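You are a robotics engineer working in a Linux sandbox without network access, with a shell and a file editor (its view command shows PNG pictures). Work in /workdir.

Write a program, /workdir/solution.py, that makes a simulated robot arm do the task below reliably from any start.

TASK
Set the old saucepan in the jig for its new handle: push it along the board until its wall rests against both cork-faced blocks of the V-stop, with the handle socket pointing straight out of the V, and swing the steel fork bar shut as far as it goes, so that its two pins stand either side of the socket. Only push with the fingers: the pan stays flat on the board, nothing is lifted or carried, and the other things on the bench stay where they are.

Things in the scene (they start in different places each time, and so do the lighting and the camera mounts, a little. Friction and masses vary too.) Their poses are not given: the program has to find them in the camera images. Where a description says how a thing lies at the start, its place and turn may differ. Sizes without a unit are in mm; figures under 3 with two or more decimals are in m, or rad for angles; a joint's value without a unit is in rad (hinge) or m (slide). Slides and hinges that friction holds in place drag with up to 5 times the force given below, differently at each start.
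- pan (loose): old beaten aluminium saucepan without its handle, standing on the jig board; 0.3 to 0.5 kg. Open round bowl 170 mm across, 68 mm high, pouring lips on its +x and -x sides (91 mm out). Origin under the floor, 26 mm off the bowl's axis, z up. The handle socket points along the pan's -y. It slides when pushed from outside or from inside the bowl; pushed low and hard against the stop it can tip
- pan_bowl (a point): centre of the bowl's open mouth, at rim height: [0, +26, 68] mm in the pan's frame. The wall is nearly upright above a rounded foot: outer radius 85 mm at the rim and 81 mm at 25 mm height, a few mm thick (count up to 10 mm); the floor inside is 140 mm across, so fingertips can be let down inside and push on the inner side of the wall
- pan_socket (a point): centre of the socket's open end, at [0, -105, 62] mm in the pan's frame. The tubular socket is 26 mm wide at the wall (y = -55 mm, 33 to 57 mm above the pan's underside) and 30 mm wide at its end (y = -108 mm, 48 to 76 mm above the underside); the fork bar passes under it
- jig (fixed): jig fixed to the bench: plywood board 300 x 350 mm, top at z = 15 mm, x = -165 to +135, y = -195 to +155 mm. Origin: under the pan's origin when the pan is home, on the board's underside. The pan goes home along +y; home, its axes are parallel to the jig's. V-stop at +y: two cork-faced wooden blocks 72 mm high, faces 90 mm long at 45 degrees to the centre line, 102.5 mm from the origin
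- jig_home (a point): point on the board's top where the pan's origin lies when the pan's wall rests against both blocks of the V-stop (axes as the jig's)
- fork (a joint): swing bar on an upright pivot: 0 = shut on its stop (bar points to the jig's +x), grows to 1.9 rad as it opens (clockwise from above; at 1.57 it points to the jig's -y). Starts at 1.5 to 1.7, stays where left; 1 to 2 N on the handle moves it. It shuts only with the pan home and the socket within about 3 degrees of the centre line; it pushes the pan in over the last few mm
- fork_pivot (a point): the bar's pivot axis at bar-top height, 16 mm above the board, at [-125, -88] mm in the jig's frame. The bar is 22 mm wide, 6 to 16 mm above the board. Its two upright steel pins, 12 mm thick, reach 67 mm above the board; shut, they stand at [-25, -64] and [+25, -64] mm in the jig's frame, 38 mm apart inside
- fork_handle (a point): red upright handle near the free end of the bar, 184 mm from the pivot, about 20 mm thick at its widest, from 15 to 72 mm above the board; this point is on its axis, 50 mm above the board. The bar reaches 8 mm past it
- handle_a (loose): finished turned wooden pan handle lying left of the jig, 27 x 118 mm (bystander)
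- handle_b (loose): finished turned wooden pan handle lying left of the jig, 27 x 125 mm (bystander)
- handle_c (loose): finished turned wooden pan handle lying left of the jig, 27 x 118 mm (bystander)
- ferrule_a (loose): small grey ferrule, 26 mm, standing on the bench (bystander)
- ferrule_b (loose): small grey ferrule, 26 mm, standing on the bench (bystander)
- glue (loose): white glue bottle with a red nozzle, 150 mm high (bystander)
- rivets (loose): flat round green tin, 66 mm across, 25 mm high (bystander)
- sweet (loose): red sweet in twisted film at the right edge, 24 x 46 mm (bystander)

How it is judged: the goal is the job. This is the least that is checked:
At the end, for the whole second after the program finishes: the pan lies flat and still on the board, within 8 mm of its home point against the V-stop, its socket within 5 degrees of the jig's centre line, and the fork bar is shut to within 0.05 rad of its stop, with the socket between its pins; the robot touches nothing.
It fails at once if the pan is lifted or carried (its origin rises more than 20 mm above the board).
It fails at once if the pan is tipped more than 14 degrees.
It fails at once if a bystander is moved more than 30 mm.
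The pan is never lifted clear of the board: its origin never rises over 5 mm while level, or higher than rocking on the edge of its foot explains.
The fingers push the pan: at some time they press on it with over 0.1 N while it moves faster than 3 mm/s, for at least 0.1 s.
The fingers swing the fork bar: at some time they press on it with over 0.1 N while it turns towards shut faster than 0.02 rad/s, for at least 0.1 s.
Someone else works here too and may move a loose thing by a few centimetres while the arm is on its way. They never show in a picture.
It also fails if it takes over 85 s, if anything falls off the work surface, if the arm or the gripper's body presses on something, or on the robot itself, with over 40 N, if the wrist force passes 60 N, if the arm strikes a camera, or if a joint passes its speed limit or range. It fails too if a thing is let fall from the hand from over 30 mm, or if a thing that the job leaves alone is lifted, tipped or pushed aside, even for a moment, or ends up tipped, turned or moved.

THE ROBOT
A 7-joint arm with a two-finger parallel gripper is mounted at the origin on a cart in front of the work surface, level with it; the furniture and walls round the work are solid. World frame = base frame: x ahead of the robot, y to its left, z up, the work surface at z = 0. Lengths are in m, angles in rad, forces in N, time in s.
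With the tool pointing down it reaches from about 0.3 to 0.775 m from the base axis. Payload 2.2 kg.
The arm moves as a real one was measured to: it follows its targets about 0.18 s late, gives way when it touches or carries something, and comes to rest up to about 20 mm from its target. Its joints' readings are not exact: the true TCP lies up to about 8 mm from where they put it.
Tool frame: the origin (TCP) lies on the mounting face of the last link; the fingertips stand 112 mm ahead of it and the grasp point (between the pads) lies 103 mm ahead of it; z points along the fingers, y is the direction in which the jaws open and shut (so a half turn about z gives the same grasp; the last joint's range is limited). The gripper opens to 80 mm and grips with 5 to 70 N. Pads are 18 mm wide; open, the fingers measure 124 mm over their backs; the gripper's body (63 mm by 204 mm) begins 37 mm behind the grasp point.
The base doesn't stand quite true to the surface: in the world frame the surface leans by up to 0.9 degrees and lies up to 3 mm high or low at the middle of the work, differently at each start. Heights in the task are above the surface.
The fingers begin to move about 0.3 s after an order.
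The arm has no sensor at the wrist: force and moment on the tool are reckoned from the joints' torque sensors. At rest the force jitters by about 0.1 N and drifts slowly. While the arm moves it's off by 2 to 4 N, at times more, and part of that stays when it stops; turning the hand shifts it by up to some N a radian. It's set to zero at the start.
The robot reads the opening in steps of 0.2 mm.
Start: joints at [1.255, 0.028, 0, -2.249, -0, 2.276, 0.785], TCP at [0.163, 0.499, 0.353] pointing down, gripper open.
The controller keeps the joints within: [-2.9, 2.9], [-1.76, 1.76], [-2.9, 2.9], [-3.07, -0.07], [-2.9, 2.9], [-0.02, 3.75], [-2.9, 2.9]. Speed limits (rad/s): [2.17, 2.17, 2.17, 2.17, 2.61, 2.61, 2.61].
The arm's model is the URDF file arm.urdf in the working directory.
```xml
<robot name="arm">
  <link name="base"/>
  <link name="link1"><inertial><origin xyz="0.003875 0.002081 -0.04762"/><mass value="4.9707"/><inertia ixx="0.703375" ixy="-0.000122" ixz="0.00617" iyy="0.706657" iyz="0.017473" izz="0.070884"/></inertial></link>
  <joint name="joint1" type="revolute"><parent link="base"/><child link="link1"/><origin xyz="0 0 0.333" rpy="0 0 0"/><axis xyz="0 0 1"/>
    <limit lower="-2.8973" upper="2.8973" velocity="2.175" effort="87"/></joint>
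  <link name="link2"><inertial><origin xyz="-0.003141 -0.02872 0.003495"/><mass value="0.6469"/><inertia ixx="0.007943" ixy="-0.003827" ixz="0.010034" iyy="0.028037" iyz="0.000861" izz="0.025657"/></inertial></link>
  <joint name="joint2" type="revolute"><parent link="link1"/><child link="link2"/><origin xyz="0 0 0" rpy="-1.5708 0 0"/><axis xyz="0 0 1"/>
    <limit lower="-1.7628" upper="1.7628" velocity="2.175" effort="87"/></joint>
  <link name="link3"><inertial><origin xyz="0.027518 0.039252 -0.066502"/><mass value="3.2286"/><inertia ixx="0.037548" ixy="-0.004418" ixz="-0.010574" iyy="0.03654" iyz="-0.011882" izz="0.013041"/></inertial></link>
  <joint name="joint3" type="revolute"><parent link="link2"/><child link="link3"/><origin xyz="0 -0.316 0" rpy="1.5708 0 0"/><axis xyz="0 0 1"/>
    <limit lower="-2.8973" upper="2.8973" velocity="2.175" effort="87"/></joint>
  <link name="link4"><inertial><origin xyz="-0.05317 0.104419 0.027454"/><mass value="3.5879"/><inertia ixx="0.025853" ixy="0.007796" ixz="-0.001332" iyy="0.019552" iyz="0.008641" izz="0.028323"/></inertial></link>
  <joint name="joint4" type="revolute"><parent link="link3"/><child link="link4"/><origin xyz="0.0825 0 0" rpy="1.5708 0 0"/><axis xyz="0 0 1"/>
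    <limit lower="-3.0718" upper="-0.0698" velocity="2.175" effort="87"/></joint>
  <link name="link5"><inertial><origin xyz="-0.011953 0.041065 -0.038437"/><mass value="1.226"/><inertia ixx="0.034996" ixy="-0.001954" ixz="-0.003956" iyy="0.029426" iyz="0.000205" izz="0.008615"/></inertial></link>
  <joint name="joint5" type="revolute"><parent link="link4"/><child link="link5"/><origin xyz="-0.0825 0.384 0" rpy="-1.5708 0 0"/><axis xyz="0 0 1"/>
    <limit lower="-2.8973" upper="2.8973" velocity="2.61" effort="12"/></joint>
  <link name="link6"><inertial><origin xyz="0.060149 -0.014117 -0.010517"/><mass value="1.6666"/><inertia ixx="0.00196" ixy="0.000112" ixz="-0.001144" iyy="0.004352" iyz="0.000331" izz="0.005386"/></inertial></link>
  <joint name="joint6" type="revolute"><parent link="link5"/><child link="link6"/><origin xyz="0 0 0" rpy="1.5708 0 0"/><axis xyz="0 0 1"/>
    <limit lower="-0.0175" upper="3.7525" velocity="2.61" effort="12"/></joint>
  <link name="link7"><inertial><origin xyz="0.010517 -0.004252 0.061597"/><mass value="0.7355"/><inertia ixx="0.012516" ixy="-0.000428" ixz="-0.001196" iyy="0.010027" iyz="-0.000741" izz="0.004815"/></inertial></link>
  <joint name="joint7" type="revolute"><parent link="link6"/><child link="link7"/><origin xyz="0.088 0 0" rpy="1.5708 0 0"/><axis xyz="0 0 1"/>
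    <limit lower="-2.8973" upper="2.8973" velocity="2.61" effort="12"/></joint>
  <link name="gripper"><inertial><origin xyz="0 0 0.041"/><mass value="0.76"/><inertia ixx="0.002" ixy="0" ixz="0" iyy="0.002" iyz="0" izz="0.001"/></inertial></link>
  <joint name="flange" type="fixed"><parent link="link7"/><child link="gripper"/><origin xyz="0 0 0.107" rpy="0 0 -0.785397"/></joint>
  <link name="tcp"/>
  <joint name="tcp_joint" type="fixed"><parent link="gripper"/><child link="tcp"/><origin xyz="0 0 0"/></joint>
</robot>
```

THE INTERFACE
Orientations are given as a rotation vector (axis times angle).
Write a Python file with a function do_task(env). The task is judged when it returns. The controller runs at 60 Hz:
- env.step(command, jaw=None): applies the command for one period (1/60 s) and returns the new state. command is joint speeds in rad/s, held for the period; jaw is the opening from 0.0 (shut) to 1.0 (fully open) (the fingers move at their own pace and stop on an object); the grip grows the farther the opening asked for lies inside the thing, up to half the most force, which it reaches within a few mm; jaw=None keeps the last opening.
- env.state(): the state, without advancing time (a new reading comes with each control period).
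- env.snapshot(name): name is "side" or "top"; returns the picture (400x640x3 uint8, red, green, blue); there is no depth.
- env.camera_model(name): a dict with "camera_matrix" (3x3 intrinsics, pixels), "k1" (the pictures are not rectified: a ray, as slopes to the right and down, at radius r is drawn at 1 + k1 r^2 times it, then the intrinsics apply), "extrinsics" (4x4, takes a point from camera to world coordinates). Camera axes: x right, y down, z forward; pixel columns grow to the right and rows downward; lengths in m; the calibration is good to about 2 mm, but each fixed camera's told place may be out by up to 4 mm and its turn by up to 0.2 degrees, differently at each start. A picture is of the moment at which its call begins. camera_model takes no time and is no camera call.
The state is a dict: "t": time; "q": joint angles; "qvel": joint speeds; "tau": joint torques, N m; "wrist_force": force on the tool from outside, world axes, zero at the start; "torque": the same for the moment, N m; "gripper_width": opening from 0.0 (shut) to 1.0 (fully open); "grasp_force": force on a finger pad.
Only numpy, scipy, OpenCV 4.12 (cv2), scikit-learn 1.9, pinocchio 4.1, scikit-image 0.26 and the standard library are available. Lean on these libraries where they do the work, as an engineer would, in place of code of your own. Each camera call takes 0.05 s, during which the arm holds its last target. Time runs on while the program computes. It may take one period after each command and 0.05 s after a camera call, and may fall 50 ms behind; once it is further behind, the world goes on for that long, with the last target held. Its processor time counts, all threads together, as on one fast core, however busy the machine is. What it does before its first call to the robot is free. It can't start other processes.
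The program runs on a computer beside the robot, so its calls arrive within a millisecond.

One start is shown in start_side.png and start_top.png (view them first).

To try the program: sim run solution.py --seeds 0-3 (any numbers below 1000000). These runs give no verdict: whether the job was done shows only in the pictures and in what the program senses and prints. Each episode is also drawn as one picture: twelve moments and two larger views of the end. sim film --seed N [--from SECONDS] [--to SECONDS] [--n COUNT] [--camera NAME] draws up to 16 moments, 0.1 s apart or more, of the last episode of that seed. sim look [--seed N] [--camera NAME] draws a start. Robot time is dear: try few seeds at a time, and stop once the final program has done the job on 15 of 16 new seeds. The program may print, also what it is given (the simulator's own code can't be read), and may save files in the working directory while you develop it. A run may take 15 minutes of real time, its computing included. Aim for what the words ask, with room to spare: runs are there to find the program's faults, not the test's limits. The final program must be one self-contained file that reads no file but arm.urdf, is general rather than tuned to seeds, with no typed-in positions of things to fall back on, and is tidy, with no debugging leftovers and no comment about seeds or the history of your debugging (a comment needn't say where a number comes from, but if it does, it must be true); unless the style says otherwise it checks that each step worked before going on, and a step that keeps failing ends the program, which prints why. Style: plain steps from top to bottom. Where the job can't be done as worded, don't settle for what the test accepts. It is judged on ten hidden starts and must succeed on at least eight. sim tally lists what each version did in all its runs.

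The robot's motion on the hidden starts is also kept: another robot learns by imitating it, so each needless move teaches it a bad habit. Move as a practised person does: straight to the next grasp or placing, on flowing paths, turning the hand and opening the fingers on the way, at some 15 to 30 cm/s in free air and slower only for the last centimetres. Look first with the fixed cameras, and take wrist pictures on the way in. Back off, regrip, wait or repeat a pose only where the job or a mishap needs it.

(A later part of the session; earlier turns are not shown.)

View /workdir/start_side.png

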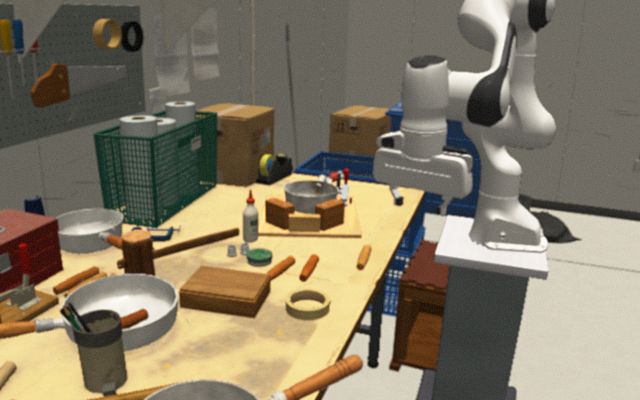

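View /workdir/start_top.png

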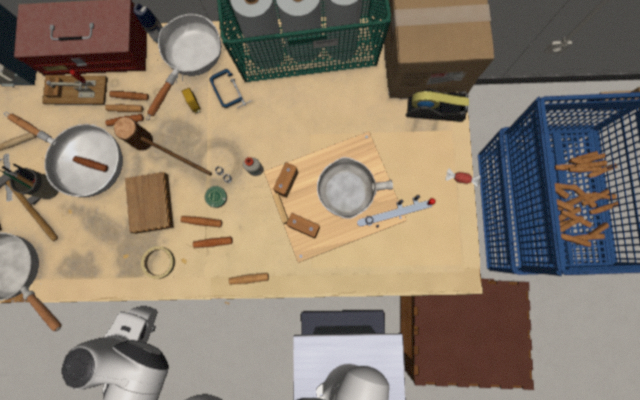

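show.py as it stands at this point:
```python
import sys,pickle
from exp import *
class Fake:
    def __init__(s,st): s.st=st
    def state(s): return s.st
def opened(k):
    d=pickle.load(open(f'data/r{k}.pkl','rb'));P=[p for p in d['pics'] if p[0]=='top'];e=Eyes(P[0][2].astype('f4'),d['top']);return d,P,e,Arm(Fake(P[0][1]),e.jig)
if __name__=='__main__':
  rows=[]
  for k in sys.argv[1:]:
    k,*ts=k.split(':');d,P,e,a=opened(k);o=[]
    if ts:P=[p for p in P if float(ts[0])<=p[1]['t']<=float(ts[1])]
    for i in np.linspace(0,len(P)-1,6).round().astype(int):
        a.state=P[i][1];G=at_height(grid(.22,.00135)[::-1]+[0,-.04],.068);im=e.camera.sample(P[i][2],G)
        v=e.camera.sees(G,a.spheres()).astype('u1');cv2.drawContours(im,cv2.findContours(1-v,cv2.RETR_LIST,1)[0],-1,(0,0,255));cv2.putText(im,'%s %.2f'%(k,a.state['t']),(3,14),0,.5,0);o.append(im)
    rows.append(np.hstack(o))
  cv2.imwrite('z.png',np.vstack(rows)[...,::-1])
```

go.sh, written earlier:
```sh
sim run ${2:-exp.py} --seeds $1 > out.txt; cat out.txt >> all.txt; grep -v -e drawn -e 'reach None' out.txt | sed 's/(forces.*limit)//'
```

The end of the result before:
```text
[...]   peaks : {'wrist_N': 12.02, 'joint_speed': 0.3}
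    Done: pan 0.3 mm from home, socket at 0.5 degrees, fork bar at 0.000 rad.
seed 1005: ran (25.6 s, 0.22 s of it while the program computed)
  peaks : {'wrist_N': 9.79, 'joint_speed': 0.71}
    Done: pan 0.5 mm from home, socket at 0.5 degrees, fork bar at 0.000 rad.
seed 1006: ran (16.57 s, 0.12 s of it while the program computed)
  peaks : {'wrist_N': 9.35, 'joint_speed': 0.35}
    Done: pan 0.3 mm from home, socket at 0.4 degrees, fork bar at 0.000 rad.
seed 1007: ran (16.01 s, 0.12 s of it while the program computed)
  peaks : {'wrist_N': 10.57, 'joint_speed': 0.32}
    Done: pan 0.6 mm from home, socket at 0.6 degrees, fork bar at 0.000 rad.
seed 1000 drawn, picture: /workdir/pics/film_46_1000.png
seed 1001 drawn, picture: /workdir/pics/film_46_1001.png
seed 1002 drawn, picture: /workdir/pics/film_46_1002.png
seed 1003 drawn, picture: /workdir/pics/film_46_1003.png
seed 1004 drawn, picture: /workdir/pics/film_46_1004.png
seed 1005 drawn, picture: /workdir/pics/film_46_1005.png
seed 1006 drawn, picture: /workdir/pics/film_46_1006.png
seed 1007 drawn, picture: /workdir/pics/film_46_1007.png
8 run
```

```bash
cd /workdir; a=$(sim film --seed 1003 --from 0.5 --to 6 --n 12 --camera top | cut -d' ' -f2); b=$(sim film --seed 1005 --from 1 --to 13 --n 16 --camera top| cut -d' ' -f2); python -c "
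import cv2,numpy as np;cv2.imwrite('z.png',cv2.resize(np.vstack([cv2.imread('$a'),cv2.imread('$b')]),None,fx=1.4,fy=1.4,interpolation=2))"
```

View /workdir/z.png

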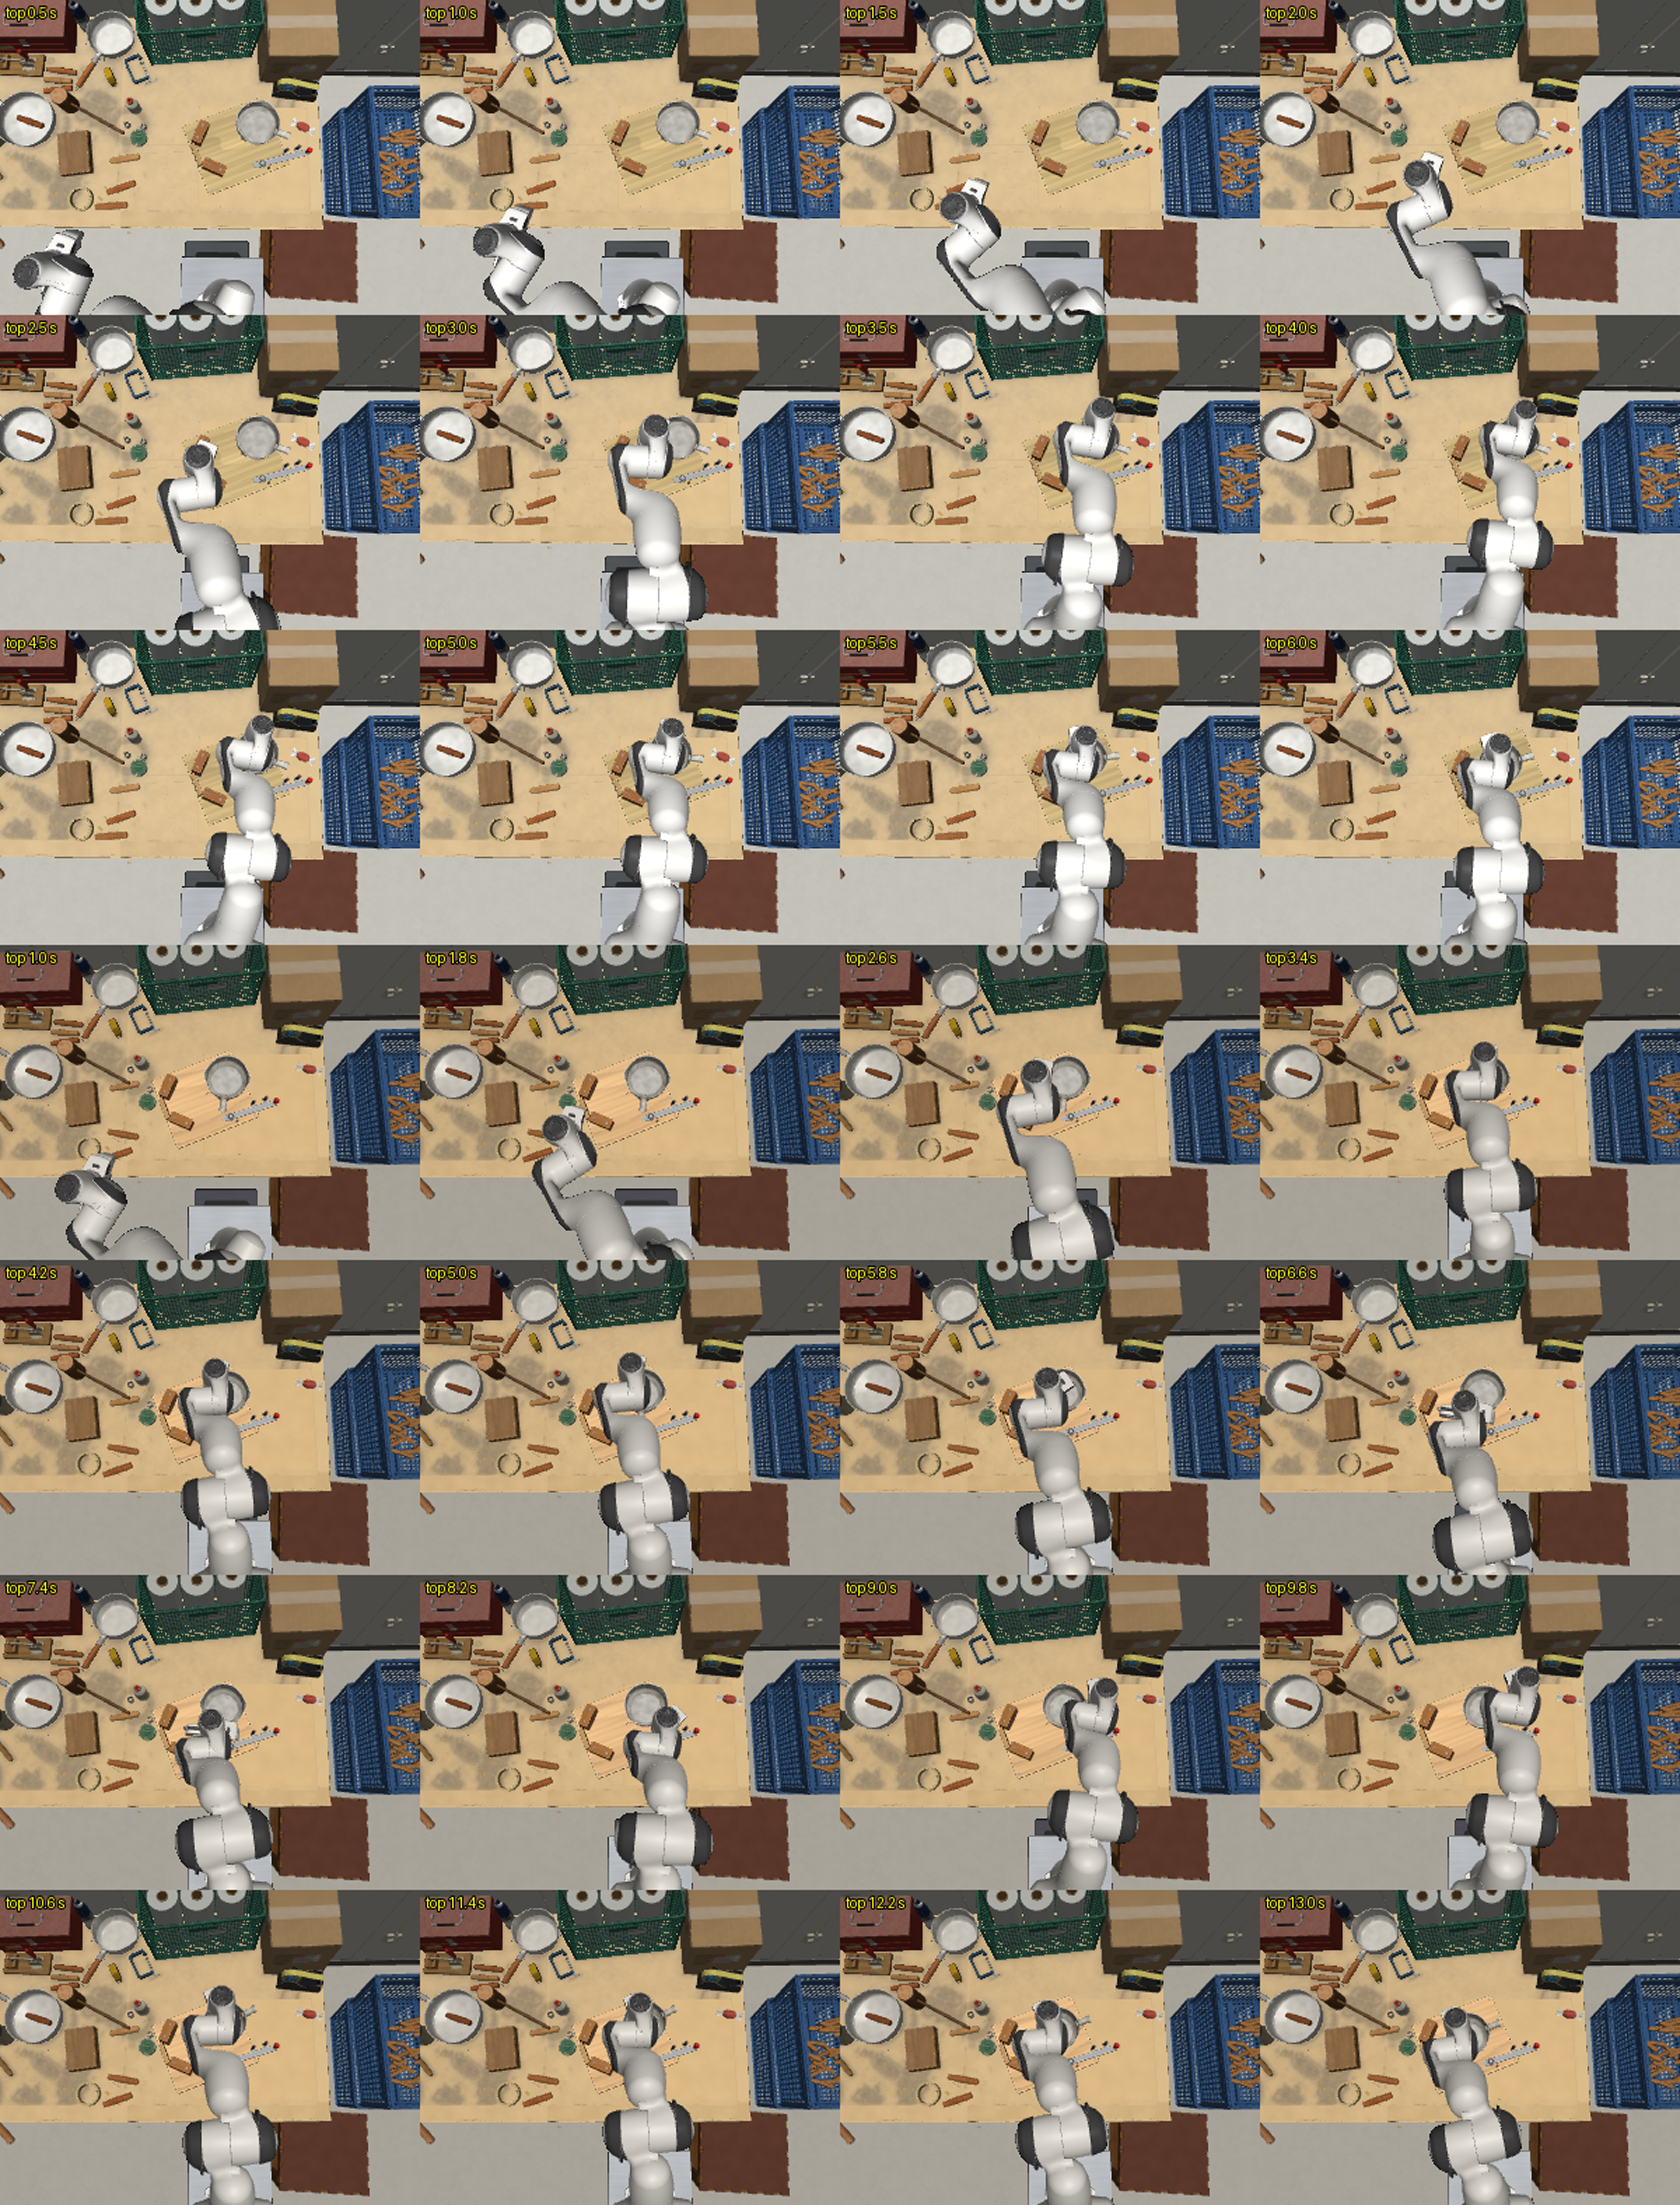

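```bash
cd /workdir; sim run solution.py --seeds 1008-1015 | sed 's/(forces.*limit)//' | grep -v -e printed -e drawn
for s in $(seq 1000 1015); do sim film --seed $s --n 2 --camera top | cut -d' ' -f2; done > fl.txt
python - <<'E'
import cv2,numpy as np
o=[]
for f in open('fl.txt').read().split():
    a=cv2.imread(f);w=a.shape[0]*8//5
    A,B=[cv2.resize(x,(640,400))[100:300,150:500] for x in(a[:,:w],a[:,w:2*w])]
    o.append(np.hstack([B,255-cv2.multiply(cv2.absdiff(A,B),(3,3,3,0))]))
print(a.shape);o+=[o[0]*0]*2
cv2.imwrite('z.png',np.vstack([np.hstack(o[i:i+3]) for i in range(0,18,3)]))
E
```

View /workdir/z.png

```text
seed 1008: ran (20.27 s, 0.23 s of it while the program computed)
  peaks : {'wrist_N': 10.26, 'joint_speed': 0.67}
    Done: pan 0.2 mm from home, socket at 0.3 degrees, fork bar at 0.000 rad.
seed 1009: ran (14.12 s, 0.22 s of it while the program computed)
  peaks : {'wrist_N': 48.34, 'joint_speed': 0.75}
    Stopped: the pan or the fork bar cannot be seen
seed 1010: ran (1.47 s, 0.12 s of it while the program computed)
  peaks : {'wrist_N': 0.03, 'joint_speed': 0.0}
    Stopped: the jig was not found in the top picture
seed 1011: ran (26.57 s, 0.23 s of it while the program computed)
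  peaks : {'wrist_N': 10.13, 'joint_speed': 0.66}
    Done: pan 0.4 mm from home, socket at 0.1 degrees, fork bar at 0.000 rad.
seed 1012: ran (16.5 s, 0.12 s of it while the program computed)
  peaks : {'wrist_N': 10.11, 'joint_speed': 0.35}
    Done: pan 0.2 mm from home, socket at 0.5 degrees, fork bar at 0.005 rad.
seed 1013: ran (17.06 s, 0.12 s of it while the program computed)
  peaks : {'wrist_N': 9.5, 'joint_speed': 0.39}
    Done: pan 0.5 mm from home, socket at 0.4 degrees, fork bar at -0.010 rad.
seed 1014: ran (16.55 s, 0.12 s of it while the program computed)
  peaks : {'wrist_N': 9.85, 'joint_speed': 0.47}
    Done: pan 0.4 mm from home, socket at 0.4 degrees, fork bar at -0.005 rad.
seed 1015: ran (21.07 s, 0.22 s of it while the program computed)
  peaks : {'wrist_N': 11.04, 'joint_speed': 0.63}
    Done: pan 0.3 mm from home, socket at 0.6 degrees, fork bar at 0.000 rad.
8 run
(450, 1200, 3)
```

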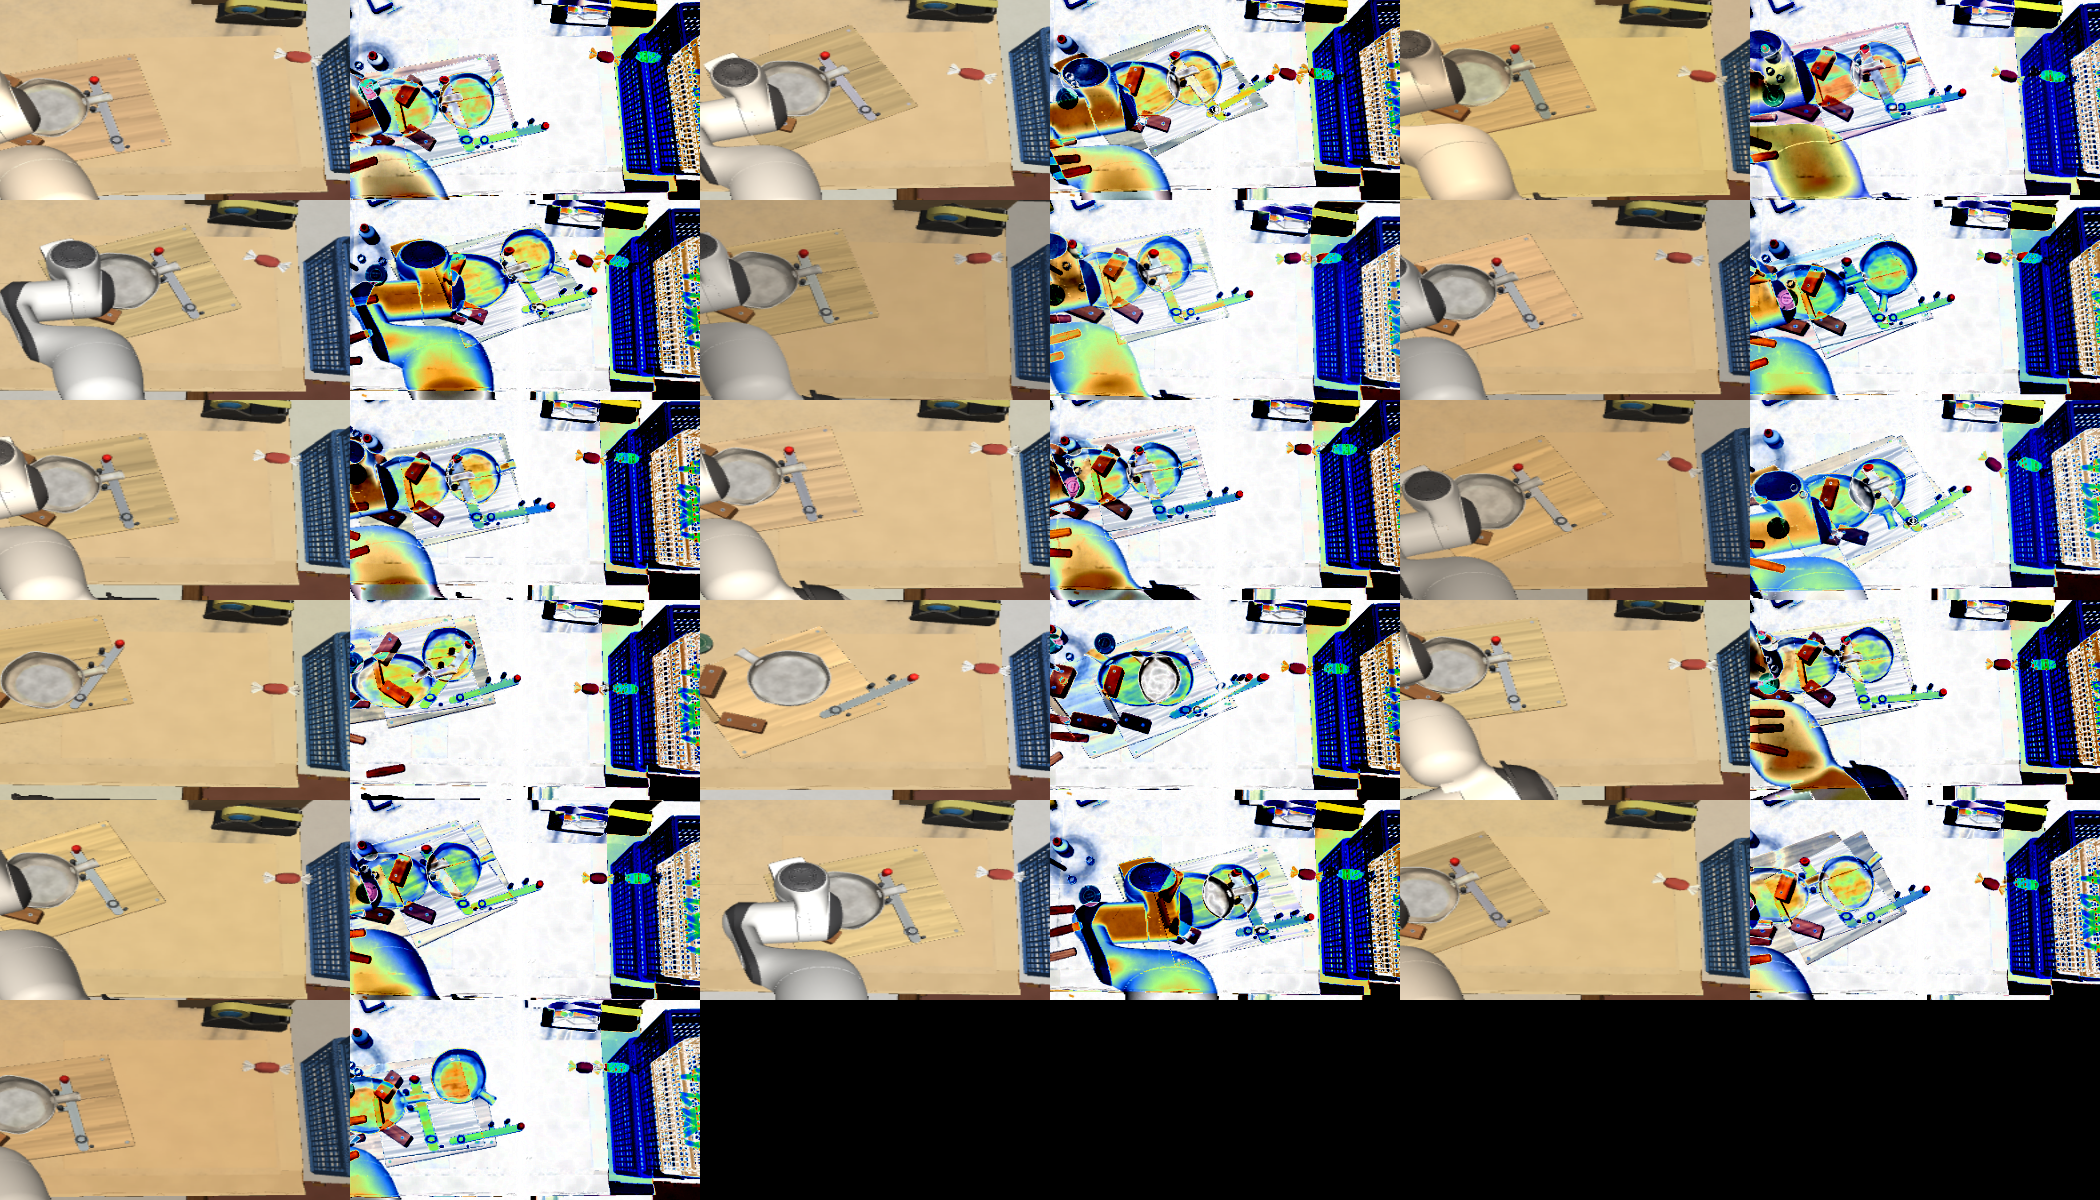

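```bash
cd /workdir; sh go.sh 1009,1010; python show.py $(awk '/^ *log/{print $2}' out.txt)
```

View /workdir/z.png

```text
seed 1009: ran (14.22 s, 0.22 s of it while the program computed)
  peaks : {'wrist_N': 49.69, 'joint_speed': 0.75}
  printed:
    0.17 plan [   9.5  -85.4 -156.5] [0.015, -0.07] 157 1.51
    2.10 reach [   9.5  -85.5 -156.5]
    2.42 reach [   9.5  -85.7 -156.5]
    2.73 reach [   9.2  -85.6 -156.5]
    3.03 reach [   9.5  -85.7 -156.5]
    4.55 reach [  10.3  -73.9 -156.5]
    4.87 reach [  10.4  -73.9 -156.5]
    5.18 reach [  10.4  -73.9 -156.5]
    5.50 reach [  10.4  -73.9 -156.5]
    5.82 reach [  10.6  -73.9 -156.5]
    6.13 reach [  10.5  -73.9 -156.5]
    6.45 reach [  10.6  -73.9 -156.5]
    6.77 reach [  10.5  -73.8 -156.5]
    7.72 swing [  10.2  -73.5 -153. ] [  -9.1   46.1   40.8 -153. ]
    8.03 swing [   7.2  -77.6 -134. ] [ -46.    29.6   40.9 -134. ]
    8.35 swing [   3.5  -82.  -112.4] [ -83.6   -2.8   43.2 -112.4]
    8.67 swing [ -0.2 -84.3 -91.4] [-109.7  -44.9   43.4  -91.4]
    8.98 swing [ -2.7 -86.6 -70.2] [-118.7  -90.9   43.3  -70.2]
    9.30 swing [ -1.9 -91.9 -48.1] [-112.2 -136.7   45.4  -48.1]
    9.62 swing [  3.7 -76.3 -25. ] [-105.3 -140.6   44.1  -25. ]
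    9.93 swing None [ -63.3 -193.5   41.1   -6.1]
    10.00 predicted [  4.  -85.6   0. ]
    10.35 reach [-63.5 -23.8  -0. ]
    10.35 SURPRISE None
    12.77 stand back None 0.6900000000000007
    Stopped: the pan or the fork bar cannot be seen
    log 312091
seed 1010: ran (1.57 s, 0.12 s of it while the program computed)
  peaks : {'wrist_N': 0.03, 'joint_speed': 0.0}
  printed:
    Stopped: the jig was not found in the top picture
    log 318667
2 run
Traceback (most recent call last):
  File "/workdir/show.py", line 11, in <module>
    k,*ts=k.split(':');d,P,e,a=opened(k);o=[]
                               ~~~~~~^^^
  File "/workdir/show.py", line 7, in opened
    d=pickle.load(open(f'data/r{k}.pkl','rb'));P=[p for p in d['pics'] if p[0]=='top'];e=Eyes(P[0][2].astype('f4'),d['top']);return d,P,e,Arm(Fake(P[0][1]),e.jig)
                                                                                         ~~~~^^^^^^^^^^^^^^^^^^^^^^^^^^^^^^^
  File "/workdir/exp.py", line 188, in __init__
    self.jig = find_jig(picture, model)
               ~~~~~~~~^^^^^^^^^^^^^^^^
  File "/workdir/exp.py", line 162, in find_jig
    raise StepFailed("the jig was not found in the top picture")
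exp.StepFailed: the jig was not found in the top picture
```

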